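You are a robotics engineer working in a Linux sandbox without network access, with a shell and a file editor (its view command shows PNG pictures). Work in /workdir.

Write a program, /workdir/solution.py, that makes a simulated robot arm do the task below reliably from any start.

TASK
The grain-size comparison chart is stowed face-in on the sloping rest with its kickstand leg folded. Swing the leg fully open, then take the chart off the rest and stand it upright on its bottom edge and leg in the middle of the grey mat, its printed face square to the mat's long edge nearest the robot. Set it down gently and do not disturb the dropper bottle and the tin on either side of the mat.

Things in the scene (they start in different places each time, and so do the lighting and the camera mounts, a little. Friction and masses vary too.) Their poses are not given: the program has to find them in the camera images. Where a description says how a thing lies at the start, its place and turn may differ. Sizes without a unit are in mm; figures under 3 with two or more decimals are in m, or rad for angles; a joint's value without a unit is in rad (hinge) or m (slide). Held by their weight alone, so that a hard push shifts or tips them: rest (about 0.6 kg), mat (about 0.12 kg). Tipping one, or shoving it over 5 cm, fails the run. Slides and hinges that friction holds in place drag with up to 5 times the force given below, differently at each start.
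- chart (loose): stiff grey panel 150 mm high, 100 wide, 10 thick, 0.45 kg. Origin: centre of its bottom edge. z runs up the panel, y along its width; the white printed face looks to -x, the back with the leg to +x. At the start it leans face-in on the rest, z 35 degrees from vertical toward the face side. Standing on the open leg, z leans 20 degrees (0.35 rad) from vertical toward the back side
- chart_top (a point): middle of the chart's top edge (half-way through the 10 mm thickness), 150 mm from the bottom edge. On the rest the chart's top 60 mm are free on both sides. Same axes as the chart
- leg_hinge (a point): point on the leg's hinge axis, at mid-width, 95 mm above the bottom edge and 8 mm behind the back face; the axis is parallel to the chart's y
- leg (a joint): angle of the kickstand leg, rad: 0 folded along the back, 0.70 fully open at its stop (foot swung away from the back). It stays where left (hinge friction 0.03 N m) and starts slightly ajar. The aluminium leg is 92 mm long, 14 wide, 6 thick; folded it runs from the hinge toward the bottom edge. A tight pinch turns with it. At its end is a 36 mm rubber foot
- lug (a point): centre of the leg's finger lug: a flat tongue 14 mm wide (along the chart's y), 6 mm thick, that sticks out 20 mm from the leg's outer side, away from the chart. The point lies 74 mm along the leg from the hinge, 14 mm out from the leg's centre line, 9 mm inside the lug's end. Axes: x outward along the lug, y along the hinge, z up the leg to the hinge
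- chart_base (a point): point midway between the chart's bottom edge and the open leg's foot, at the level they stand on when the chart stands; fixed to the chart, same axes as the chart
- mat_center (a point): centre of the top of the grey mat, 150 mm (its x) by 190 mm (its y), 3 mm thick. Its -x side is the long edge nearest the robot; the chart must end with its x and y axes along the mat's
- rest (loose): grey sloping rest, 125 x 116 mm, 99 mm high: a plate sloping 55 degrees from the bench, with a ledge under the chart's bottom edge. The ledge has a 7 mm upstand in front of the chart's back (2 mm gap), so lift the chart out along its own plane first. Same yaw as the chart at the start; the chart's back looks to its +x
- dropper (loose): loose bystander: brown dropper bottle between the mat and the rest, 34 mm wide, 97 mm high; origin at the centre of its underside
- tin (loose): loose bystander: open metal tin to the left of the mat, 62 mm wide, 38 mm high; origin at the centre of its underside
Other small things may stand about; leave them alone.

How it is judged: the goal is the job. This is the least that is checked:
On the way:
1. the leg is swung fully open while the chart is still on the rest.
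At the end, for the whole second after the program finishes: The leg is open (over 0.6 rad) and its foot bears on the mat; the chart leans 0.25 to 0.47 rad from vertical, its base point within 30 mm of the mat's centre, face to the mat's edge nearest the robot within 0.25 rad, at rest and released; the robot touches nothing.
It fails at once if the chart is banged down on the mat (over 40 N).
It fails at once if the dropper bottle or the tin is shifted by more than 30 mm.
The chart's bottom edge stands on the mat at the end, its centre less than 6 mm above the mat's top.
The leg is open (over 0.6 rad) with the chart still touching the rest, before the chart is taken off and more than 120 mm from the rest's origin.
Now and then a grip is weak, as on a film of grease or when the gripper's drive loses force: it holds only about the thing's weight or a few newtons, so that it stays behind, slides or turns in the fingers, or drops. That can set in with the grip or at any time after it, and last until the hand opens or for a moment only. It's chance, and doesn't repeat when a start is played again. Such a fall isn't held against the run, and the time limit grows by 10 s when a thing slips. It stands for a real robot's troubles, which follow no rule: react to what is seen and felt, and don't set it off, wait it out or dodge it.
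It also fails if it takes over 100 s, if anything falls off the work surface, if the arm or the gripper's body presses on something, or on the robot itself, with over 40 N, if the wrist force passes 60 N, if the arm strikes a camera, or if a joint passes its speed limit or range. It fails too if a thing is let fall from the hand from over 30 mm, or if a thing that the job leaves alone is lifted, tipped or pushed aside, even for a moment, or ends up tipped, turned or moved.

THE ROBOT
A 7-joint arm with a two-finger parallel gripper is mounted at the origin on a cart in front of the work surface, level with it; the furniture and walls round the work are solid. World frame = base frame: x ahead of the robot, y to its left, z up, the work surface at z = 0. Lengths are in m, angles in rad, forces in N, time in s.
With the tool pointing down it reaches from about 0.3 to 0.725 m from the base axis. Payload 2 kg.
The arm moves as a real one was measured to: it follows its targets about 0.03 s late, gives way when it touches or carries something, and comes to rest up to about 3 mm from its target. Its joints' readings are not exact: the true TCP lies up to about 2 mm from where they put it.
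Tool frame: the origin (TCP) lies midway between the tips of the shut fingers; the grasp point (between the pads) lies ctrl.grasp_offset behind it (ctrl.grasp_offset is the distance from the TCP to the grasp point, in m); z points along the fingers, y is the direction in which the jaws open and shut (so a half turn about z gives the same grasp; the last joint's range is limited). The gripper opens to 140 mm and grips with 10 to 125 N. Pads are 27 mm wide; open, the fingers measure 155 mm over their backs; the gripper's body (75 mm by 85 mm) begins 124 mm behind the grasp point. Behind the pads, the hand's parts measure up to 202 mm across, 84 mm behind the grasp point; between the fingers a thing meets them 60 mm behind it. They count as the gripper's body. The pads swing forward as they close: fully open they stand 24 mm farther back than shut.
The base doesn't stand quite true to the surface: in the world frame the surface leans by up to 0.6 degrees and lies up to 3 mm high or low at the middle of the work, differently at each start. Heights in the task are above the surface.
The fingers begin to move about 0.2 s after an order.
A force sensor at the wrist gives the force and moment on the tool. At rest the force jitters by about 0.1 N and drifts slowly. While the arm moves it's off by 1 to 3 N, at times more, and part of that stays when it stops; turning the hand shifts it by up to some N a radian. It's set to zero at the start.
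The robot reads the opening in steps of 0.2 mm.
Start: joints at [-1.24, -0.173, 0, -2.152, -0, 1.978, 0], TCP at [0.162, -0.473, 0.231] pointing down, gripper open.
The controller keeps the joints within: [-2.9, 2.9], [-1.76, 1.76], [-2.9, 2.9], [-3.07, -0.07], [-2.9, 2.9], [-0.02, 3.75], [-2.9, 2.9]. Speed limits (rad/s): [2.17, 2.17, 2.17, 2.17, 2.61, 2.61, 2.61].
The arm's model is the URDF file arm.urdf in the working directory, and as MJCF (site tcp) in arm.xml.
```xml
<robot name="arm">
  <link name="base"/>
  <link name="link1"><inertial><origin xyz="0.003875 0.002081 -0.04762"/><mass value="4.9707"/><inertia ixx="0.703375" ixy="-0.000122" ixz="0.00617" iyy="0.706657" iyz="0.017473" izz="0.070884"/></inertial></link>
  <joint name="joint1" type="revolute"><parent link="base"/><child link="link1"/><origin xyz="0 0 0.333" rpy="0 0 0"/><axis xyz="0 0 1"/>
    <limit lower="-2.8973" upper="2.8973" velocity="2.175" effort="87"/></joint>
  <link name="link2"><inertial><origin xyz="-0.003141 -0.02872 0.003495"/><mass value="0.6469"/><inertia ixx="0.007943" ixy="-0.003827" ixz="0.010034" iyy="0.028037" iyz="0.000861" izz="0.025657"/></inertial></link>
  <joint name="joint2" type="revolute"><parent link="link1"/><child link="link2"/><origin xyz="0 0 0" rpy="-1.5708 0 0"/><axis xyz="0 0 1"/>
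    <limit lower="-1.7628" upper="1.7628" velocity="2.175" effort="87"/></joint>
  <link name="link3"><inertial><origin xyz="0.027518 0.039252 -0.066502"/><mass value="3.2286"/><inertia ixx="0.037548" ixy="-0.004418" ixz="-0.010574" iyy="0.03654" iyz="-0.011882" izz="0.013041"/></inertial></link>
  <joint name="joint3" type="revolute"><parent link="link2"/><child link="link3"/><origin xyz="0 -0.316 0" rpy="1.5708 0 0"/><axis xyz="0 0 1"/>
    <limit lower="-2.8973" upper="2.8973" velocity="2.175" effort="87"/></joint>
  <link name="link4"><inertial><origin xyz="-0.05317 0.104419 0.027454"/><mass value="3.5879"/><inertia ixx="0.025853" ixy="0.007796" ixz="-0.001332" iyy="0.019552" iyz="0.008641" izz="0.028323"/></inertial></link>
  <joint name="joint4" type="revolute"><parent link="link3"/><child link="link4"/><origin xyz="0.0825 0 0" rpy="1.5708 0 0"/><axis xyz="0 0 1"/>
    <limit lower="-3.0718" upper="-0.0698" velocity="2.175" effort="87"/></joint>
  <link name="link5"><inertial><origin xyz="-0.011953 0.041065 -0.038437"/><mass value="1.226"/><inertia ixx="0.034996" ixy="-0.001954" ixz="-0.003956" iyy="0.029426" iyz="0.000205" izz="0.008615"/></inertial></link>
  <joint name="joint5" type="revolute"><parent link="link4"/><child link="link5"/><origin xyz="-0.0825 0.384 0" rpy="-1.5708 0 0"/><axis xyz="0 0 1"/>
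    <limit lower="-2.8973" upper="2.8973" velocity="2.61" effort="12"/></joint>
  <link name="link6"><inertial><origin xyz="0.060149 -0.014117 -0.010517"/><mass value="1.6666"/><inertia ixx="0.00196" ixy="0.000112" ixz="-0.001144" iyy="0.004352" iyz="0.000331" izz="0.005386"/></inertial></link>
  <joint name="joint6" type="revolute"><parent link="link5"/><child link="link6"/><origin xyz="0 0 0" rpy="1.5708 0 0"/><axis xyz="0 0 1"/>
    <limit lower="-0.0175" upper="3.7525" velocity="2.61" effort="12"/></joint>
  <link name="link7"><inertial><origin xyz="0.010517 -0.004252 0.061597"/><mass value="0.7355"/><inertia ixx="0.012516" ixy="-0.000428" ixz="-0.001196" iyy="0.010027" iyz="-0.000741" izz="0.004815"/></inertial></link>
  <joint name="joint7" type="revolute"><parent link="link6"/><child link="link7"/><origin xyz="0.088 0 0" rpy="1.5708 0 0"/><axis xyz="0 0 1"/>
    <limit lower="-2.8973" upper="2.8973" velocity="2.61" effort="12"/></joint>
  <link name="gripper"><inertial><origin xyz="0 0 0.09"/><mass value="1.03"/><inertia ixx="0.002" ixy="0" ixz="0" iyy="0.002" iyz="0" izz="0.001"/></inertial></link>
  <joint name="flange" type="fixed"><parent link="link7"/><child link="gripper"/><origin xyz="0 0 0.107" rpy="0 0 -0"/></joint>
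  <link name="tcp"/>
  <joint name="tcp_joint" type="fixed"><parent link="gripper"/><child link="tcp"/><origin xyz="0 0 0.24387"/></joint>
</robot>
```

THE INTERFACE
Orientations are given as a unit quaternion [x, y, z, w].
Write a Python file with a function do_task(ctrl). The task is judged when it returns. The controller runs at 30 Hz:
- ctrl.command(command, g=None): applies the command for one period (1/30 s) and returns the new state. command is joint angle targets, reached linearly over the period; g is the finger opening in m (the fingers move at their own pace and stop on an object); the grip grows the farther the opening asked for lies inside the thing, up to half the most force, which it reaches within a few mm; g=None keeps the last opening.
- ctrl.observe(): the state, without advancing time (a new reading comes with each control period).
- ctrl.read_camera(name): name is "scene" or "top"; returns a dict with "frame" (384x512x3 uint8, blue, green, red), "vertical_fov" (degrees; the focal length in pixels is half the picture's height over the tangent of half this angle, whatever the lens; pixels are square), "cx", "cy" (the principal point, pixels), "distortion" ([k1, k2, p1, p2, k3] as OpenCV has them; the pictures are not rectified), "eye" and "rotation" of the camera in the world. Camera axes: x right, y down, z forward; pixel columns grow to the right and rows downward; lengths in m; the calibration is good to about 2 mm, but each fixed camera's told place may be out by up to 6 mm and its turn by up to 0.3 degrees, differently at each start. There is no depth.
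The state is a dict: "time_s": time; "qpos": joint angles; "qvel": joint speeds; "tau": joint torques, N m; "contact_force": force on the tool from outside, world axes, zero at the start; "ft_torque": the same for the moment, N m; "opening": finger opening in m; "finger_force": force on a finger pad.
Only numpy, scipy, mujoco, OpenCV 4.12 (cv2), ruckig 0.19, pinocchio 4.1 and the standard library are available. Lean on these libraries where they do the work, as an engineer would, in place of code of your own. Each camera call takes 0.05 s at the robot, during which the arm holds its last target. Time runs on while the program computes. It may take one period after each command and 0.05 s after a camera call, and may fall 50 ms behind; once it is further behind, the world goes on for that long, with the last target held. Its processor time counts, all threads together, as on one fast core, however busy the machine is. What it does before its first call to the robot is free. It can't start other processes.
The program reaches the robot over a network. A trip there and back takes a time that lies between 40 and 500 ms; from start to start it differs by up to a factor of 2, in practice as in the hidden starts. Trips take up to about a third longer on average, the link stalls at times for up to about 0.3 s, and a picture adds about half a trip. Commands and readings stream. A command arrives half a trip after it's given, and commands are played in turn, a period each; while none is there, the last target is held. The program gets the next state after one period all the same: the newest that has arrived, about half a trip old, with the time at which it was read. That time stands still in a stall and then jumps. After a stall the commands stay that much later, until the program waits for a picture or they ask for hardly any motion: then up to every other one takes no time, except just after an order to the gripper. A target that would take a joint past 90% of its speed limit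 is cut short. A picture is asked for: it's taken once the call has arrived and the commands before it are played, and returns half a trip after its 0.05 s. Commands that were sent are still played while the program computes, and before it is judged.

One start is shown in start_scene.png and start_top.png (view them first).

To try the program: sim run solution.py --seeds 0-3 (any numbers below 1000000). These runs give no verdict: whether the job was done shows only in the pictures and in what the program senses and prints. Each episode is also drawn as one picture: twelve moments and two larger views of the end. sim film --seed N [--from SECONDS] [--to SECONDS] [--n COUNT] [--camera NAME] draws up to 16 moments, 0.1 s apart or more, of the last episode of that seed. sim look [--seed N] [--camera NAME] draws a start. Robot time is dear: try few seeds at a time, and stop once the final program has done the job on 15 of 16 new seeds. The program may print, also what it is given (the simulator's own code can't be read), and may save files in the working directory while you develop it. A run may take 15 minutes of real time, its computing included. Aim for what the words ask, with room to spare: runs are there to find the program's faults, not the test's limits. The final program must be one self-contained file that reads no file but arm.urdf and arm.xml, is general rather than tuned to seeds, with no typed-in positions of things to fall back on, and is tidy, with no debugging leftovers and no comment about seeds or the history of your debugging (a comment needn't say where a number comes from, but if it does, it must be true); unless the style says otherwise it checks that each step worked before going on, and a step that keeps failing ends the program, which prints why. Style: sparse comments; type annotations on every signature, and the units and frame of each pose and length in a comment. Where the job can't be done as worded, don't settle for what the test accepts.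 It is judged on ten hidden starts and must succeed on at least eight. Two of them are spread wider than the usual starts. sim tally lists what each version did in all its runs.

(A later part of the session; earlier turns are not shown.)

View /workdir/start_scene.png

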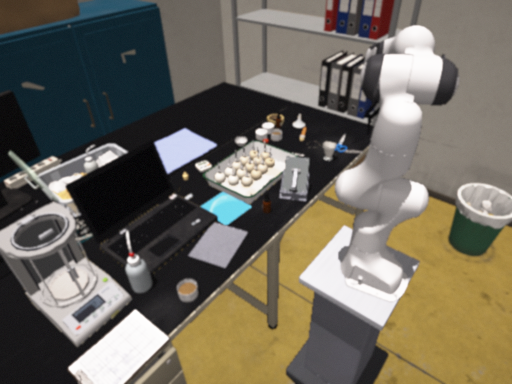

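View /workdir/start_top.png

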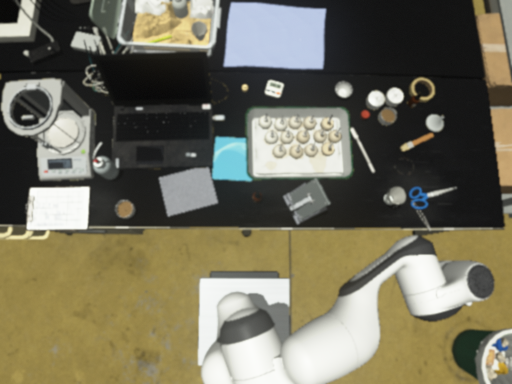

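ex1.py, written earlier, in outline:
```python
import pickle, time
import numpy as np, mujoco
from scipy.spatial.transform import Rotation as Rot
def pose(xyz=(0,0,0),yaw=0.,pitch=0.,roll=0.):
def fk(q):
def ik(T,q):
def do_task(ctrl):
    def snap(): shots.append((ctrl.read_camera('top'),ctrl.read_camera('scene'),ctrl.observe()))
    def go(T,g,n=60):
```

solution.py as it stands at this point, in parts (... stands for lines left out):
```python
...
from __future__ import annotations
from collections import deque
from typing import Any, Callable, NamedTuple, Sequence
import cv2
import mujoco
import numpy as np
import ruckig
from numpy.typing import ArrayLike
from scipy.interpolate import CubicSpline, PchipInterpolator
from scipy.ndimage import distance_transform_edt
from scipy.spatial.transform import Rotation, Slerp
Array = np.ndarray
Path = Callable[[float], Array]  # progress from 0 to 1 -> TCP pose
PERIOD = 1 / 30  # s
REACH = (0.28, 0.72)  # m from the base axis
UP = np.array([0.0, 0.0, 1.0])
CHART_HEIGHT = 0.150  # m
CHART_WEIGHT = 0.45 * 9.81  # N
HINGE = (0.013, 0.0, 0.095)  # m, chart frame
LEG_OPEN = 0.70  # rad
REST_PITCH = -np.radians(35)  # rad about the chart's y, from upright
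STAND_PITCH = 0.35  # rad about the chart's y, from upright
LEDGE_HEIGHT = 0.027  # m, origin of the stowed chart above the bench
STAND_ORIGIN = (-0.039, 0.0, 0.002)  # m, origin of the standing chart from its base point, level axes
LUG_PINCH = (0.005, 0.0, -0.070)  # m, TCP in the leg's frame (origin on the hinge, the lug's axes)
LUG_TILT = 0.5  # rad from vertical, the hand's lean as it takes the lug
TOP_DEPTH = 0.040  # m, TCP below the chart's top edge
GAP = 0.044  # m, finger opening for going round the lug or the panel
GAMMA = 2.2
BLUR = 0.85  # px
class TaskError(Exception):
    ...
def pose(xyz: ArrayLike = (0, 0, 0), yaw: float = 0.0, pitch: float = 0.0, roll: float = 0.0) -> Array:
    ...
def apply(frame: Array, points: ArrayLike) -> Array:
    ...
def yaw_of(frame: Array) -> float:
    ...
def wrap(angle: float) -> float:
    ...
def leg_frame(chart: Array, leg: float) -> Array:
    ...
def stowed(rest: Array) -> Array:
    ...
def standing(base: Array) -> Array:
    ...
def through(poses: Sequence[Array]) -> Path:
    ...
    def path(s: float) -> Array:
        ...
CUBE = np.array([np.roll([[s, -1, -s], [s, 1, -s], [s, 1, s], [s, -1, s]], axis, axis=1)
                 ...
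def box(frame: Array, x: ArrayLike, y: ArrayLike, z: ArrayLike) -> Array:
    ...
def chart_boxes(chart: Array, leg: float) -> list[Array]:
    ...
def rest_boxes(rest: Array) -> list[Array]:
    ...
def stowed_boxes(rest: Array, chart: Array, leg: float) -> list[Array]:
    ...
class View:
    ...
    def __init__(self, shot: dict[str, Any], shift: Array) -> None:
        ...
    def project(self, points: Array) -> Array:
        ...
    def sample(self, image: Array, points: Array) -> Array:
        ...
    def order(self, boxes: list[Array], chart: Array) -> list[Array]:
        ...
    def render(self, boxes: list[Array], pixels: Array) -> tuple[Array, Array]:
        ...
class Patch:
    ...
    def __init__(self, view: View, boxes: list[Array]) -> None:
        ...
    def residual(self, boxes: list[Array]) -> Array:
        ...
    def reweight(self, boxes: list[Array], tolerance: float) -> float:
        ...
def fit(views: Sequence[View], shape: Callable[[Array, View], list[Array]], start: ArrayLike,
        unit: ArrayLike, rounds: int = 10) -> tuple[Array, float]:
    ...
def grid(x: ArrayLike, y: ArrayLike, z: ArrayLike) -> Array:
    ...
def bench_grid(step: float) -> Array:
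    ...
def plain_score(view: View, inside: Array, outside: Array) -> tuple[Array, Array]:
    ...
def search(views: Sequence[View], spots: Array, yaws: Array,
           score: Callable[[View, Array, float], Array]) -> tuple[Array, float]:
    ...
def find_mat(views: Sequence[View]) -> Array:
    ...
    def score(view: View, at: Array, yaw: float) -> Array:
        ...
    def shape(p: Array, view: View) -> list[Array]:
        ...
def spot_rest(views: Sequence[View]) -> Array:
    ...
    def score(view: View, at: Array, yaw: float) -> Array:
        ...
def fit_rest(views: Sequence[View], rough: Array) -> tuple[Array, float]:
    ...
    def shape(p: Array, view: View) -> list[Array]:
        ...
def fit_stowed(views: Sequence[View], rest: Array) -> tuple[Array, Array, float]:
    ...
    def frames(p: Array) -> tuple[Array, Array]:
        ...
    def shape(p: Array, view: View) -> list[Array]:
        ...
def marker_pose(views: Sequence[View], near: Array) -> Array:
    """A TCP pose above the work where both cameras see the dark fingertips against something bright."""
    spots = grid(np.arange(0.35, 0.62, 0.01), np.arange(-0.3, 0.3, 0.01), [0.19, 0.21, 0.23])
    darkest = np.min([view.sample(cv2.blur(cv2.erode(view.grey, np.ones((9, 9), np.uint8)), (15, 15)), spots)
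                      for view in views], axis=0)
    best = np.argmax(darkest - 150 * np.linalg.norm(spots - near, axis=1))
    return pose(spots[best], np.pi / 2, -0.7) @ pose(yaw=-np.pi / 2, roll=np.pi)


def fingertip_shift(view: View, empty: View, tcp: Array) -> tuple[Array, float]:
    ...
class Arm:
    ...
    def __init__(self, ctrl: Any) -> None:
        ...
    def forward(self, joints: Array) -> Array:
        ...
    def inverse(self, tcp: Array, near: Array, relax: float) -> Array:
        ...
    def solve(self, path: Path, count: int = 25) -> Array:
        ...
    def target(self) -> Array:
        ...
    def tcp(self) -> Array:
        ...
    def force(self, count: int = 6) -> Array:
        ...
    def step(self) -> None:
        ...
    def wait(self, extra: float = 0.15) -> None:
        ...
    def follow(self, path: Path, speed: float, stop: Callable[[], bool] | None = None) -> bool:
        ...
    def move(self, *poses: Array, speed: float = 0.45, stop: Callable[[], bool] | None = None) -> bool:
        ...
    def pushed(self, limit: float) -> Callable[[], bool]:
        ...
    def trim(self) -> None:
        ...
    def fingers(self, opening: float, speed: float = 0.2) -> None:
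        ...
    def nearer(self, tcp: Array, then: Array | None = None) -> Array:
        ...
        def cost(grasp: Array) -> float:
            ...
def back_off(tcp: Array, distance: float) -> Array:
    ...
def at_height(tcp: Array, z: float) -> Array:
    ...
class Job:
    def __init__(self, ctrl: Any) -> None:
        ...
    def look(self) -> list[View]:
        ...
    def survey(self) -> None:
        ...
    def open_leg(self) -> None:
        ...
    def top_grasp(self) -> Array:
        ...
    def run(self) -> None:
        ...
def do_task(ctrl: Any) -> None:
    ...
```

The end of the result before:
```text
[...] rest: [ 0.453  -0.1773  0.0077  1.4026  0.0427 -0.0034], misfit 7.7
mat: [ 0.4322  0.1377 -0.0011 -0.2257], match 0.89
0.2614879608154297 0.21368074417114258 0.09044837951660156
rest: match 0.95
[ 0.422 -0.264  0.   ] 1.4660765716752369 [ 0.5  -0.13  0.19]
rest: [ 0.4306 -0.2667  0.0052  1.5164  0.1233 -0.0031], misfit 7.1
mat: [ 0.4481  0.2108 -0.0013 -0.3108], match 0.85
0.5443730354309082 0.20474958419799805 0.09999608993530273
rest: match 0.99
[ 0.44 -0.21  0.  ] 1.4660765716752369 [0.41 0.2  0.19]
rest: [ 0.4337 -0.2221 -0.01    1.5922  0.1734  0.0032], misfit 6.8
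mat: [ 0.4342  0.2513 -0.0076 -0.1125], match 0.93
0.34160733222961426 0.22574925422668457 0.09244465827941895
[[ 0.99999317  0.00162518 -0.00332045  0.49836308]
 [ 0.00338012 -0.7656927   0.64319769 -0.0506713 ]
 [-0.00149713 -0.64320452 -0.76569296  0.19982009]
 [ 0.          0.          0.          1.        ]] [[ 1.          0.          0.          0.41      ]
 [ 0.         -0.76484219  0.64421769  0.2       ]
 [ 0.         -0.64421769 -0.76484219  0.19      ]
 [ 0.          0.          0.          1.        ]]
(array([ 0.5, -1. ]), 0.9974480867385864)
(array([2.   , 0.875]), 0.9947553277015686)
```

```bash
cd /workdir; sed -i 's/darkest - 150/darkest - 300/' solution.py; cat solution.py wrap.py > dev.py; time sim run dev.py --seeds 0
```

```text
seed 0: ran (43.6 s, 0.68 s of it while the program computed)
  peaks (forces smoothed over 0.04 s; joint_speed as a share of its limit): {'wrist_N': 13.97, 'joint_speed': 0.64}
  printed:
    delay 0.40625
    rest: match 0.98
    shift [ 0.75 -1.25] 0.991 [ 0.5  -0.12  0.19]
    shift [1.875 1.125] 0.998 [ 0.5  -0.12  0.19]
    rest: [ 0.4274 -0.1968  0.0035  1.7221  0.1747  0.0001], misfit 7.6
    mat: [0.4446 0.2127 0.0079 0.303 ], match 0.93
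    pinch 9.6917 [ 0.2188 -0.0451  0.0504]
    pinched 11.3167 [-0.1849  0.4162  0.4354] 0.01125 33.47440201789141
    swung True 14.1917 [ 0.8219 -0.4035 -0.1167] 0.01125 33.475452940911055
    stowed: [ 0.0004 -0.0036  0.001   0.0036  0.7061], misfit 8.9
    grasp 22.9167 [-0.6145 -0.1085  0.0941]
    grasped 24.8417 [-1.0121 -1.9383  0.4395] 0.008324999999999999 61.165359020233154
    lifted 26.075 [-0.1648  0.8571 -4.8759] [ 0.0009  0.0005 -0.0034]
    hover 31.6667 [ 0.6539  0.1635 -6.0933] 0.007875 64.590904712677
    down 36.0167 [0.8778 0.0078 1.6789] [0.0013 0.0005 0.0016]
    /workdir/data/r83777.pkl
seed 0 drawn, picture: /workdir/pics/film_10_0.png
1 run

real	0m55.142s
user	0m0.029s
sys	0m0.015s
```

View /workdir/pics/film_10_0.png

```bash
cd /workdir; cat > lg.py <<'E'
import pickle,sys,numpy as np
from ex1 import fk
np.set_printoptions(suppress=True,precision=2,linewidth=170,floatmode='fixed',sign=' ')
log,S=pickle.load(open(f'data/r{sys.argv[1]}.pkl','rb'));a,b,k=float(sys.argv[2]),float(sys.argv[3]),int(sys.argv[4])
for c,g,s in [l for l in log if a<=l[2]['time_s']<=b][::k]:
    print('%.2f g%.1f o%.2f f%.1f'%(s['time_s'],g*1e3,s['opening']*1e3,s['finger_force']),s['contact_force'],s['ft_torque'],'%.1f %.1f %.1f'%tuple(fk(s['qpos'])[:3,3]*1e3),'cz %.1f'%(fk(c)[2,3]*1e3))
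E
cat > sh.py <<'E'
import pickle,sys,numpy as np,cv2
log,S=pickle.load(open(f'data/r{sys.argv[1]}.pkl','rb'));T=[]
for n,r,s in S:
    im=cv2.resize(r['frame'][110:250,140:360] if n=='top' else r['frame'][135:275,135:355],None,fx=3,fy=3,interpolation=cv2.INTER_CUBIC)
    cv2.putText(im,'%.1f'%s['time_s'],(5,20),0,.7,(0,255,0),2);T.append(im)
while len(T)%3:T.append(T[0]*0)
cv2.imwrite('z.png',np.vstack([np.hstack(T[i:i+3]) for i in range(0,len(T),3)]))
E
python3 lg.py 83777 10.5 16 4; python3 lg.py 83777 23.5 38 4; python3 sh.py 83777
```

View /workdir/z.png

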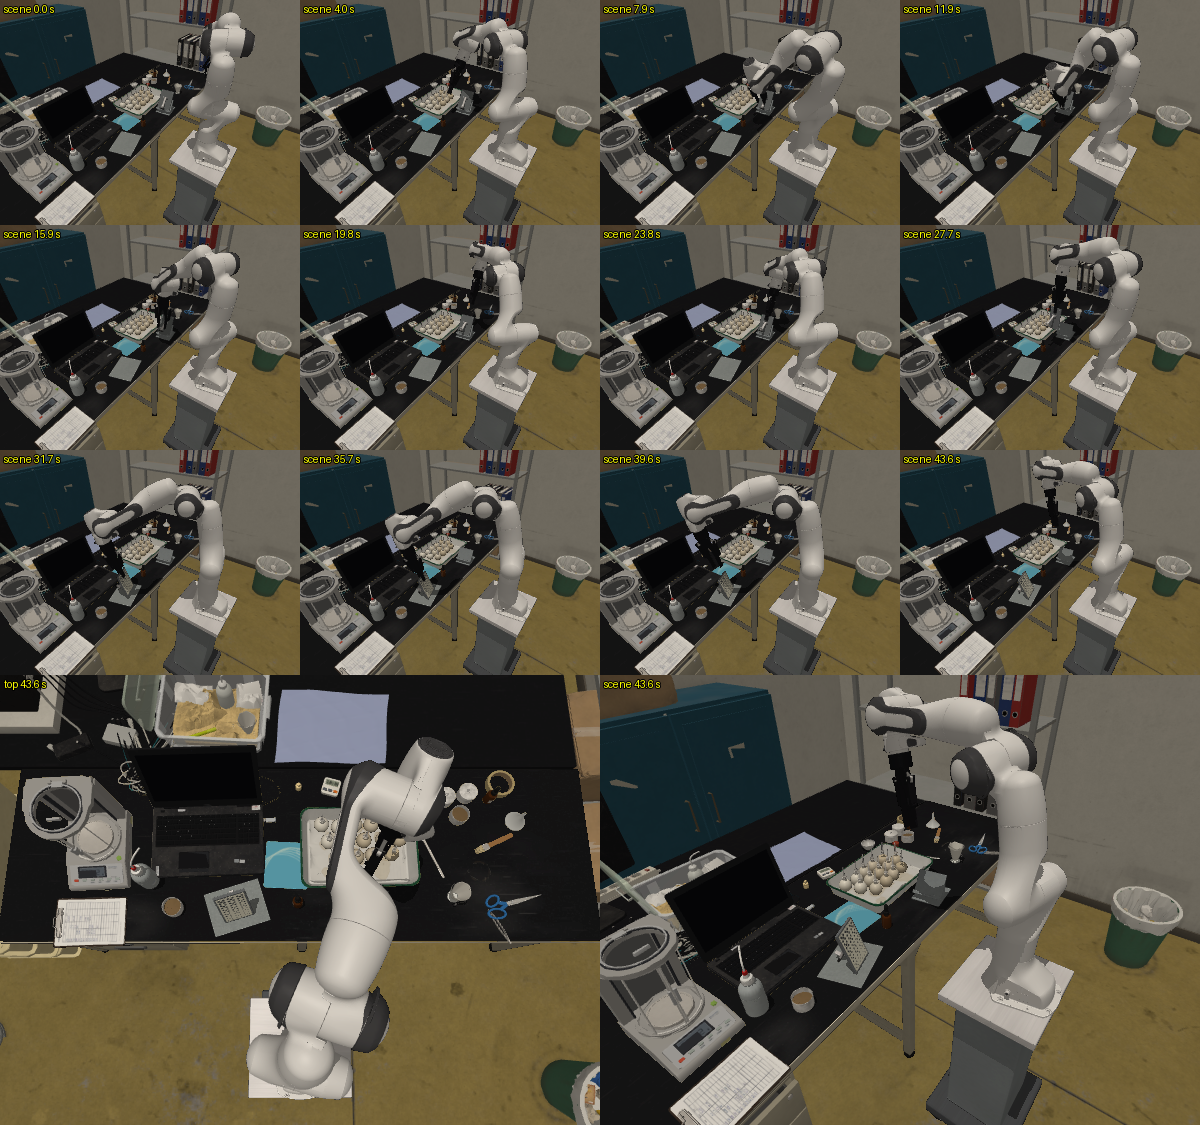

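```text
10.51 g12.6 o35.33 f0.0 [ 0.09  0.03 -0.07] [ 0.87  0.13 -0.00] 426.3 -187.2 69.6 cz 70.7
10.62 g10.0 o32.40 f0.0 [-0.09 -0.02  0.00] [ 0.88  0.13 -0.01] 426.3 -187.2 69.5 cz 70.7
10.83 g10.0 o23.85 f0.0 [-0.02 -0.13 -0.09] [ 0.87  0.13 -0.01] 426.3 -187.2 69.6 cz 70.7
10.95 g10.0 o19.35 f0.0 [ 0.02 -0.00 -0.07] [ 0.88  0.14 -0.01] 426.2 -187.2 69.5 cz 70.7
11.09 g10.0 o14.18 f0.8 [ 1.58 -0.20 -1.44] [ 1.09 -0.30  0.20] 426.4 -187.2 69.6 cz 70.7
11.22 g10.0 o11.25 f33.4 [ 0.05  0.42  0.56] [ 0.93  0.17 -0.01] 426.6 -187.1 69.8 cz 70.7
11.35 g10.0 o11.25 f33.5 [-0.11  0.47  0.40] [ 0.94  0.16 -0.01] 426.6 -187.1 69.8 cz 70.7
11.49 g10.0 o11.25 f33.5 [-0.23  0.43  0.63] [ 0.93  0.17 -0.02] 426.7 -187.1 69.8 cz 71.9
11.62 g10.0 o11.25 f33.5 [-0.25  0.45  0.67] [ 0.94  0.16 -0.01] 426.6 -187.1 69.8 cz 73.7
11.76 g10.0 o11.25 f33.5 [-0.14  0.83  0.40] [ 1.07  0.18  0.01] 426.6 -187.1 69.8 cz 75.7
11.88 g10.0 o11.25 f33.3 [ 0.61 -0.22 -2.00] [ 0.91 -0.22  0.16] 426.5 -187.0 70.0 cz 77.7
12.00 g10.0 o11.25 f33.4 [ 0.64  0.12 -2.12] [ 1.22  0.08  0.07] 426.5 -185.9 71.2 cz 79.7
12.16 g10.0 o11.25 f33.4 [ 0.74  0.98 -2.05] [ 1.03 -0.00  0.08] 426.1 -184.0 73.8 cz 81.8
12.30 g10.0 o11.25 f33.4 [ 0.34  0.90 -1.70] [ 0.87 -0.08  0.09] 425.9 -182.6 75.8 cz 84.0
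12.41 g10.0 o11.25 f33.4 [ 0.09  1.36 -1.75] [ 0.87 -0.12  0.08] 425.8 -181.7 77.1 cz 86.3
12.53 g10.0 o11.25 f33.3 [ 0.95  2.37 -1.00] [ 0.94 -0.19  0.10] 425.6 -180.5 79.3 cz 88.6
12.63 g10.0 o11.25 f33.3 [ 0.81  1.57 -0.95] [ 0.89 -0.30  0.13] 425.4 -179.4 81.3 cz 91.0
12.80 g10.0 o11.25 f33.3 [ 1.28  1.48 -1.54] [ 0.78 -0.44  0.12] 424.9 -177.8 84.7 cz 93.4
12.93 g10.0 o11.25 f33.3 [ 1.71  0.79 -1.64] [ 0.65 -0.51  0.13] 424.7 -176.9 86.9 cz 95.9
13.07 g10.0 o11.25 f33.4 [ 2.49  1.19 -1.42] [ 0.55 -0.55  0.09] 424.6 -175.9 89.4 cz 98.3
13.22 g10.0 o11.25 f33.4 [ 1.68  0.63 -0.80] [ 0.41 -0.62  0.06] 424.4 -175.0 92.1 cz 100.9
13.37 g10.0 o11.25 f33.4 [ 2.06  1.09 -1.39] [ 0.28 -0.67  0.03] 424.3 -174.1 94.8 cz 103.4
13.50 g10.0 o11.25 f33.4 [ 1.59  1.00 -1.20] [ 0.12 -0.67  0.03] 424.1 -173.5 97.3 cz 105.9
13.61 g10.0 o11.25 f33.4 [ 1.93  0.60 -1.24] [-0.01 -0.69 -0.00] 424.0 -173.0 99.3 cz 106.7
13.72 g10.0 o11.25 f33.4 [ 1.07  0.28 -0.94] [-0.21 -0.70 -0.01] 424.0 -172.5 101.5 cz 106.7
13.88 g10.0 o11.25 f33.4 [ 1.19 -0.75 -0.99] [-0.42 -0.67 -0.05] 423.9 -172.0 104.5 cz 106.7
14.02 g10.0 o11.25 f33.4 [ 1.19  0.12 -0.16] [-0.15 -0.55 -0.03] 424.0 -171.8 106.2 cz 106.7
14.16 g10.0 o11.25 f33.5 [ 0.86 -0.61 -0.09] [-0.64 -0.36  0.01] 424.0 -171.7 106.2 cz 106.7
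14.30 g17.8 o11.25 f33.5 [ 0.93 -0.50 -0.09] [-0.64 -0.32 -0.00] 424.0 -171.7 106.2 cz 106.7
14.42 g28.3 o11.25 f33.5 [ 0.86 -0.31  0.08] [-0.64 -0.34  0.01] 424.0 -171.7 106.2 cz 106.7
14.55 g38.8 o11.25 f33.5 [ 0.64 -0.58 -0.02] [-0.63 -0.34 -0.02] 424.0 -171.7 106.2 cz 106.7
14.68 g44.0 o11.25 f33.5 [ 0.80 -0.65 -0.22] [-0.65 -0.34 -0.01] 424.1 -171.7 106.2 cz 106.7
14.82 g44.0 o17.32 f0.0 [-0.17  0.25  0.04] [-0.30 -0.06  0.01] 423.9 -171.6 106.2 cz 106.7
14.96 g44.0 o24.52 f0.0 [-0.08  0.24  0.02] [-0.31 -0.06  0.02] 423.7 -171.5 106.1 cz 106.7
15.08 g44.0 o34.20 f0.0 [-0.14  0.34  0.16] [-0.31 -0.06  0.00] 423.7 -171.5 106.1 cz 106.7
15.12 g44.0 o37.80 f0.0 [-0.07  0.14  0.13] [-0.31 -0.04  0.01] 423.7 -171.5 106.1 cz 106.7
15.28 g44.0 o44.10 f0.0 [ 0.17  0.11  0.11] [-0.32 -0.05 -0.01] 423.7 -171.5 106.1 cz 106.7
15.50 g44.0 o44.10 f0.0 [ 0.18 -0.15 -0.06] [-0.32 -0.05 -0.01] 423.7 -171.5 106.1 cz 106.8
15.59 g44.0 o44.10 f0.0 [-0.22 -0.00  0.25] [-0.30 -0.06 -0.01] 423.7 -171.5 106.1 cz 111.2
15.74 g44.0 o44.10 f0.0 [ 0.08 -0.03  0.03] [-0.31 -0.05 -0.01] 423.7 -171.5 106.1 cz 126.2
15.88 g44.0 o44.10 f0.0 [ 0.06 -0.06  0.04] [-0.31 -0.04 -0.01] 423.7 -171.5 106.2 cz 144.8
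16.00 g44.0 o44.10 f0.0 [ 0.04  0.14  0.68] [-0.30 -0.08  0.01] 423.9 -171.6 109.0 cz 155.0
23.52 g20.7 o41.62 f0.0 [-0.80 -0.07  0.29] [-1.34 -0.15  0.01] 437.3 -258.6 120.6 cz 121.4
23.68 g15.5 o36.45 f0.0 [-0.81 -0.11  0.47] [-1.32 -0.16  0.02] 437.3 -258.6 120.6 cz 121.4
23.77 g10.4 o32.85 f0.0 [-0.76 -0.26  0.14] [-1.32 -0.16  0.01] 437.3 -258.6 120.5 cz 121.4
23.93 g5.2 o26.32 f0.0 [-0.68 -0.17  0.05] [-1.32 -0.14  0.02] 437.3 -258.6 120.6 cz 121.4
24.06 g0.0 o21.60 f0.0 [-0.78 -0.32  0.11] [-1.32 -0.17  0.01] 437.3 -258.6 120.6 cz 121.4
24.06 g0.0 o21.60 f0.0 [-0.78 -0.32  0.11] [-1.32 -0.17  0.01] 437.3 -258.6 120.6 cz 121.4
24.31 g0.0 o14.40 f0.8 [-0.63 -1.93 -1.24] [-1.91 -0.25  0.01] 437.6 -259.4 120.1 cz 121.4
24.48 g0.0 o8.78 f46.8 [-0.96 -2.91  1.57] [-1.65 -0.06  0.14] 437.7 -259.9 120.1 cz 121.4
24.58 g0.0 o8.32 f61.1 [-0.71 -2.02  0.37] [-1.73 -0.10  0.12] 437.7 -259.9 120.1 cz 121.4
24.74 g0.0 o8.32 f61.2 [-1.03 -2.18  0.43] [-1.72 -0.09  0.13] 437.7 -259.9 120.1 cz 121.4
24.88 g0.0 o8.32 f61.2 [-0.99 -1.90  0.31] [-1.72 -0.09  0.13] 437.7 -259.9 120.1 cz 121.4
25.00 g0.0 o8.32 f61.1 [-1.16 -1.84  0.35] [-1.73 -0.11  0.13] 437.7 -259.9 120.1 cz 124.1
25.09 g0.0 o8.32 f61.2 [-0.98 -1.81  0.15] [-1.73 -0.09  0.12] 437.7 -259.9 120.1 cz 129.5
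25.23 g0.0 o8.32 f61.2 [-0.81 -2.12  0.30] [-1.73 -0.09  0.13] 437.7 -260.0 120.1 cz 134.9
25.40 g0.0 o8.32 f60.7 [-0.99 -0.29 -2.73] [-1.79 -0.16  0.10] 437.7 -260.1 120.2 cz 137.7
25.55 g0.0 o8.32 f60.7 [-0.66  1.26 -6.81] [-1.99 -0.21  0.04] 438.4 -261.2 122.5 cz 137.8
25.68 g0.0 o8.32 f60.9 [-2.11  0.72 -5.08] [-2.16 -0.27 -0.04] 439.6 -266.4 129.6 cz 137.8
25.78 g0.0 o8.32 f61.0 [-0.94  0.68 -4.63] [-2.20 -0.21  0.01] 439.6 -269.3 133.7 cz 137.8
25.78 g0.0 o8.32 f61.0 [-0.94  0.68 -4.63] [-2.20 -0.21  0.01] 439.6 -269.3 133.7 cz 137.8
26.07 g0.0 o8.32 f61.0 [-0.60  0.72 -4.92] [-2.06 -0.24 -0.03] 439.4 -269.6 133.6 cz 137.8
26.20 g0.0 o8.32 f61.0 [-1.02  0.72 -5.06] [-2.06 -0.24 -0.01] 439.5 -269.6 133.6 cz 139.4
26.33 g0.0 o8.32 f61.0 [-0.70  0.81 -4.89] [-2.06 -0.23 -0.02] 439.4 -269.7 133.5 cz 149.9
26.48 g0.0 o8.32 f61.0 [-0.96  0.67 -4.99] [-2.08 -0.23 -0.02] 439.4 -269.6 133.5 cz 172.7
26.61 g0.0 o8.32 f60.9 [-1.02  0.54 -6.14] [-2.55 -0.28  0.02] 439.7 -269.8 134.9 cz 205.7
26.74 g0.0 o8.32 f60.9 [-1.02 -1.38 -8.20] [-2.98 -0.40 -0.00] 440.4 -271.0 141.0 cz 230.2
26.88 g0.0 o8.32 f60.9 [-1.77 -0.45 -8.82] [-3.05 -0.34  0.02] 438.8 -267.5 162.8 cz 245.4
26.92 g0.0 o8.32 f60.9 [-0.76 -0.63 -8.73] [-3.10 -0.36  0.02] 438.3 -265.9 171.1 cz 250.9
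27.14 g0.0 o8.32 f59.6 [ 0.37 -3.81 -3.93] [-2.51 -0.21  0.09] 439.0 -233.9 229.5 cz 250.6
27.25 g0.0 o7.88 f64.7 [-0.39  7.21 -1.13] [-0.53 -0.29 -0.08] 440.2 -211.1 241.1 cz 250.6
27.42 g0.0 o7.88 f64.4 [ -2.67  -9.58 -11.62] [-4.20 -0.03  0.15] 439.5 -208.9 234.4 cz 250.5
27.50 g0.0 o7.88 f64.6 [ 0.03 -3.85 -4.02] [-3.18 -0.22  0.02] 442.1 -189.6 243.1 cz 250.5
27.61 g0.0 o7.88 f64.7 [ 1.06  5.26  0.89] [-0.66 -0.31 -0.07] 442.9 -147.6 256.6 cz 250.4
27.75 g0.0 o7.88 f64.5 [-2.13 -0.35 -5.48] [-1.70  0.01  0.07] 439.6 -115.9 249.0 cz 250.4
27.94 g0.0 o7.88 f64.6 [-0.92 -2.36 -5.61] [-1.32 -0.37 -0.01] 442.0 -73.7 246.8 cz 250.3
28.07 g0.0 o7.88 f64.6 [-0.83  1.37 -3.22] [-0.73 -0.23  0.01] 440.7 -40.7 249.4 cz 250.3
28.17 g0.0 o7.88 f64.6 [ 0.63  1.21 -6.39] [-0.95 -0.23  0.03] 439.8 -19.7 247.7 cz 250.2
28.30 g0.0 o7.88 f64.6 [-1.57  0.55 -5.75] [-0.78 -0.40  0.01] 440.1 9.1 245.8 cz 250.7
28.42 g0.0 o7.88 f64.6 [-2.77 -0.31 -3.86] [-0.46 -0.53 -0.01] 440.5 36.5 246.2 cz 235.5
28.42 g0.0 o7.88 f64.6 [-2.77 -0.31 -3.86] [-0.46 -0.53 -0.01] 440.5 36.5 246.2 cz 202.5
28.73 g0.0 o7.88 f64.6 [-1.28  0.32 -6.15] [-0.10 -0.81  0.01] 440.8 106.8 245.0 cz 173.2
28.88 g0.0 o7.88 f64.6 [-2.33  0.61 -6.99] [ 0.51 -1.04 -0.00] 441.4 135.0 244.7 cz 153.5
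29.00 g0.0 o7.88 f64.7 [ 1.36 -3.70  0.60] [-0.60 -0.80  0.13] 440.8 152.8 243.6 cz 144.8
29.12 g0.0 o7.88 f64.7 [ 2.60  3.86 -1.28] [ 0.82 -1.02 -0.15] 439.8 182.2 221.5 cz 143.7
29.23 g0.0 o7.88 f64.5 [ -0.28  -0.55 -10.71] [ 0.82 -1.40 -0.14] 440.1 199.3 183.3 cz 143.7
29.37 g0.0 o7.88 f64.5 [ 0.64 -1.13 -7.30] [ 0.41 -1.67  0.01] 443.0 205.8 156.4 cz 143.7
29.53 g0.0 o7.88 f64.5 [-0.87  2.73 -8.09] [ 0.62 -1.37 -0.07] 441.6 213.3 142.5 cz 143.7
29.65 g0.0 o7.88 f64.5 [-0.03  1.07 -8.09] [ 0.60 -1.48 -0.04] 442.1 214.8 138.2 cz 143.7
29.78 g0.0 o7.88 f64.6 [ 0.16  0.49 -5.50] [ 0.39 -1.52  0.03] 444.1 213.9 139.2 cz 143.7
29.94 g0.0 o7.88 f64.6 [-0.13  0.58 -6.24] [ 0.45 -1.40 -0.00] 444.2 214.2 139.5 cz 145.9
31.27 g0.0 o7.88 f64.6 [ 0.09  0.03 -6.06] [ 0.47 -1.41 -0.01] 445.2 213.6 143.4 cz 147.3
31.38 g0.0 o7.88 f64.6 [ 0.08  0.29 -5.88] [ 0.46 -1.43  0.00] 445.2 213.6 143.4 cz 147.3
31.54 g0.0 o7.88 f64.6 [-0.01  0.16 -5.81] [ 0.46 -1.43 -0.01] 445.2 213.6 143.4 cz 147.3
31.67 g0.0 o7.88 f64.6 [-0.11  0.10 -6.10] [ 0.47 -1.41 -0.01] 445.2 213.6 143.4 cz 147.3
31.82 g0.0 o7.88 f64.6 [ 0.20  0.13 -5.83] [ 0.45 -1.42 -0.00] 445.2 213.6 143.5 cz 146.2
31.82 g0.0 o7.88 f64.6 [ 0.20  0.13 -5.83] [ 0.45 -1.42 -0.00] 445.2 213.6 143.5 cz 143.6
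32.08 g0.0 o7.88 f64.6 [ 0.12  0.17 -5.85] [ 0.46 -1.41 -0.00] 445.2 213.6 143.4 cz 140.9
32.23 g0.0 o7.88 f64.6 [ 0.02  0.23 -5.80] [ 0.48 -1.43 -0.01] 445.1 213.6 143.4 cz 138.2
32.36 g0.0 o7.88 f64.6 [-0.13  0.11 -5.96] [ 0.44 -1.35 -0.00] 444.0 213.2 142.2 cz 135.6
32.49 g0.0 o7.88 f64.6 [ 0.17  1.02 -5.82] [ 0.48 -1.43 -0.01] 443.9 213.2 138.9 cz 132.9
32.62 g0.0 o7.88 f64.6 [-0.01 -0.26 -5.81] [ 0.45 -1.45 -0.01] 444.3 213.3 136.3 cz 130.2
32.72 g0.0 o7.88 f64.6 [ 0.16  0.17 -5.48] [ 0.46 -1.40 -0.01] 444.2 213.2 134.6 cz 127.5
32.89 g0.0 o7.88 f64.6 [ 0.11 -0.27 -6.00] [ 0.47 -1.43 -0.00] 444.2 213.2 131.0 cz 125.4
33.03 g0.0 o7.88 f64.6 [-0.27  0.10 -5.97] [ 0.49 -1.41 -0.01] 444.2 213.2 128.1 cz 125.2
33.16 g0.0 o7.88 f64.6 [ 0.69  0.62 -6.07] [ 0.46 -1.43 -0.01] 444.3 213.2 125.7 cz 124.6
33.22 g0.0 o7.88 f64.6 [ 0.74  0.59 -5.72] [ 0.46 -1.44 -0.01] 444.3 213.1 124.5 cz 124.0
33.42 g0.0 o7.88 f64.6 [ 0.06  0.29 -6.00] [ 0.49 -1.46  0.00] 444.3 213.2 121.6 cz 123.3
33.52 g0.0 o7.88 f64.6 [ 0.03  0.23 -6.18] [ 0.47 -1.44 -0.01] 444.4 213.2 121.6 cz 122.6
33.68 g0.0 o7.88 f64.6 [ 0.16  0.21 -5.74] [ 0.48 -1.43 -0.01] 444.4 213.1 121.2 cz 122.0
33.80 g0.0 o7.88 f64.6 [ 0.44  0.03 -5.79] [ 0.48 -1.44 -0.01] 444.3 213.2 120.4 cz 121.3
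33.94 g0.0 o7.88 f64.6 [-0.07  0.13 -5.84] [ 0.47 -1.42 -0.01] 444.4 213.1 119.7 cz 120.6
34.06 g0.0 o7.88 f64.6 [ 0.34  0.01 -5.72] [ 0.46 -1.43 -0.01] 444.3 213.1 119.2 cz 119.9
34.22 g0.0 o7.88 f64.6 [-0.39  0.13 -6.06] [ 0.47 -1.43 -0.01] 444.4 213.1 118.4 cz 119.3
34.33 g0.0 o7.88 f64.6 [-0.03  0.14 -6.26] [ 0.47 -1.42  0.00] 444.4 213.1 117.8 cz 118.6
34.39 g0.0 o7.88 f64.6 [-0.25 -0.06 -5.92] [ 0.46 -1.42 -0.01] 444.4 213.1 117.5 cz 117.9
34.59 g0.0 o7.88 f64.6 [-0.22 -0.08 -5.88] [ 0.48 -1.44 -0.00] 444.4 213.1 116.5 cz 117.3
34.73 g0.0 o7.88 f64.6 [ 0.03  0.31 -5.84] [ 0.46 -1.43 -0.01] 444.4 213.1 116.0 cz 116.6
34.83 g0.0 o7.88 f64.6 [ 0.13  0.41 -5.31] [ 0.46 -1.43 -0.01] 444.4 213.1 115.9 cz 115.9
35.03 g0.0 o7.88 f64.8 [ 0.06  0.19 -4.67] [ 0.45 -1.26 -0.01] 444.5 213.0 115.3 cz 115.3
35.17 g0.0 o7.88 f64.9 [ 0.20  0.19 -3.84] [ 0.38 -1.22  0.03] 444.5 213.1 115.2 cz 114.6
35.29 g0.0 o7.88 f65.0 [ 0.13  0.13 -2.57] [ 0.39 -1.09  0.02] 444.6 213.0 115.1 cz 113.9
35.42 g0.0 o7.88 f65.1 [ 0.22  0.03 -1.69] [ 0.33 -0.97  0.03] 444.6 212.9 115.1 cz 113.6
35.52 g0.0 o7.88 f65.2 [ 0.30 -0.02 -0.88] [ 0.32 -0.89  0.02] 444.6 212.9 115.0 cz 113.6
35.59 g0.0 o7.88 f65.3 [ 0.27 -0.21 -0.10] [ 0.31 -0.84  0.03] 444.6 212.9 115.0 cz 113.6
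35.77 g0.0 o7.88 f65.5 [ 0.42  0.04  1.30] [ 0.27 -0.65  0.01] 444.7 212.9 115.0 cz 113.6
35.96 g0.0 o7.88 f65.5 [ 0.32 -0.01  1.72] [ 0.27 -0.59  0.04] 444.7 212.8 114.9 cz 113.6
36.08 g2.6 o7.88 f65.5 [ 0.24 -0.18  2.08] [ 0.26 -0.59  0.01] 444.7 212.9 114.9 cz 113.6
36.23 g7.8 o7.88 f65.5 [ 0.40 -0.04  1.96] [ 0.27 -0.60  0.01] 444.7 212.9 114.9 cz 113.6
36.35 g12.9 o7.88 f65.5 [ 0.21 -0.36  1.92] [ 0.27 -0.59  0.03] 444.7 212.8 114.9 cz 113.6
36.50 g18.1 o7.88 f65.5 [ 0.37 -0.01  2.03] [ 0.27 -0.59  0.03] 444.7 212.8 114.9 cz 113.6
36.52 g23.3 o7.88 f65.5 [ 0.23 -0.14  1.92] [ 0.27 -0.60  0.03] 444.7 212.8 114.9 cz 113.6
36.66 g28.5 o7.88 f65.5 [ 0.31 -0.31  1.89] [ 0.27 -0.58  0.02] 444.7 212.8 114.9 cz 113.6
36.89 g33.6 o13.50 f0.0 [-0.10  0.09 -0.02] [ 0.22 -0.68 -0.01] 444.1 212.8 114.1 cz 113.6
37.00 g38.8 o16.65 f0.0 [ 0.26  0.27  0.29] [ 0.22 -0.69 -0.01] 444.2 212.9 113.6 cz 113.6
37.12 g44.0 o21.82 f0.0 [-0.03  0.18  0.01] [ 0.22 -0.68  0.01] 444.3 212.9 113.6 cz 113.6
37.27 g44.0 o27.00 f0.0 [ 0.15  0.06  0.14] [ 0.22 -0.70 -0.01] 444.2 212.9 113.6 cz 113.6
37.40 g44.0 o32.18 f0.0 [ 0.20  0.14  0.19] [ 0.21 -0.70 -0.02] 444.2 212.9 113.6 cz 113.6
37.54 g44.0 o38.02 f0.0 [ 0.18 -0.11  0.08] [ 0.22 -0.71 -0.00] 444.3 212.9 113.6 cz 113.6
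37.70 g44.0 o43.88 f0.0 [ 0.01 -0.11 -0.00] [ 0.21 -0.69  0.00] 444.3 212.9 113.6 cz 113.6
37.83 g44.0 o44.10 f0.0 [ 0.17  0.08  0.17] [ 0.21 -0.70 -0.01] 444.3 212.9 113.6 cz 113.6
37.96 g44.0 o44.10 f0.0 [ 0.23 -0.14  0.17] [ 0.22 -0.70 -0.01] 444.3 212.9 113.6 cz 113.9
```

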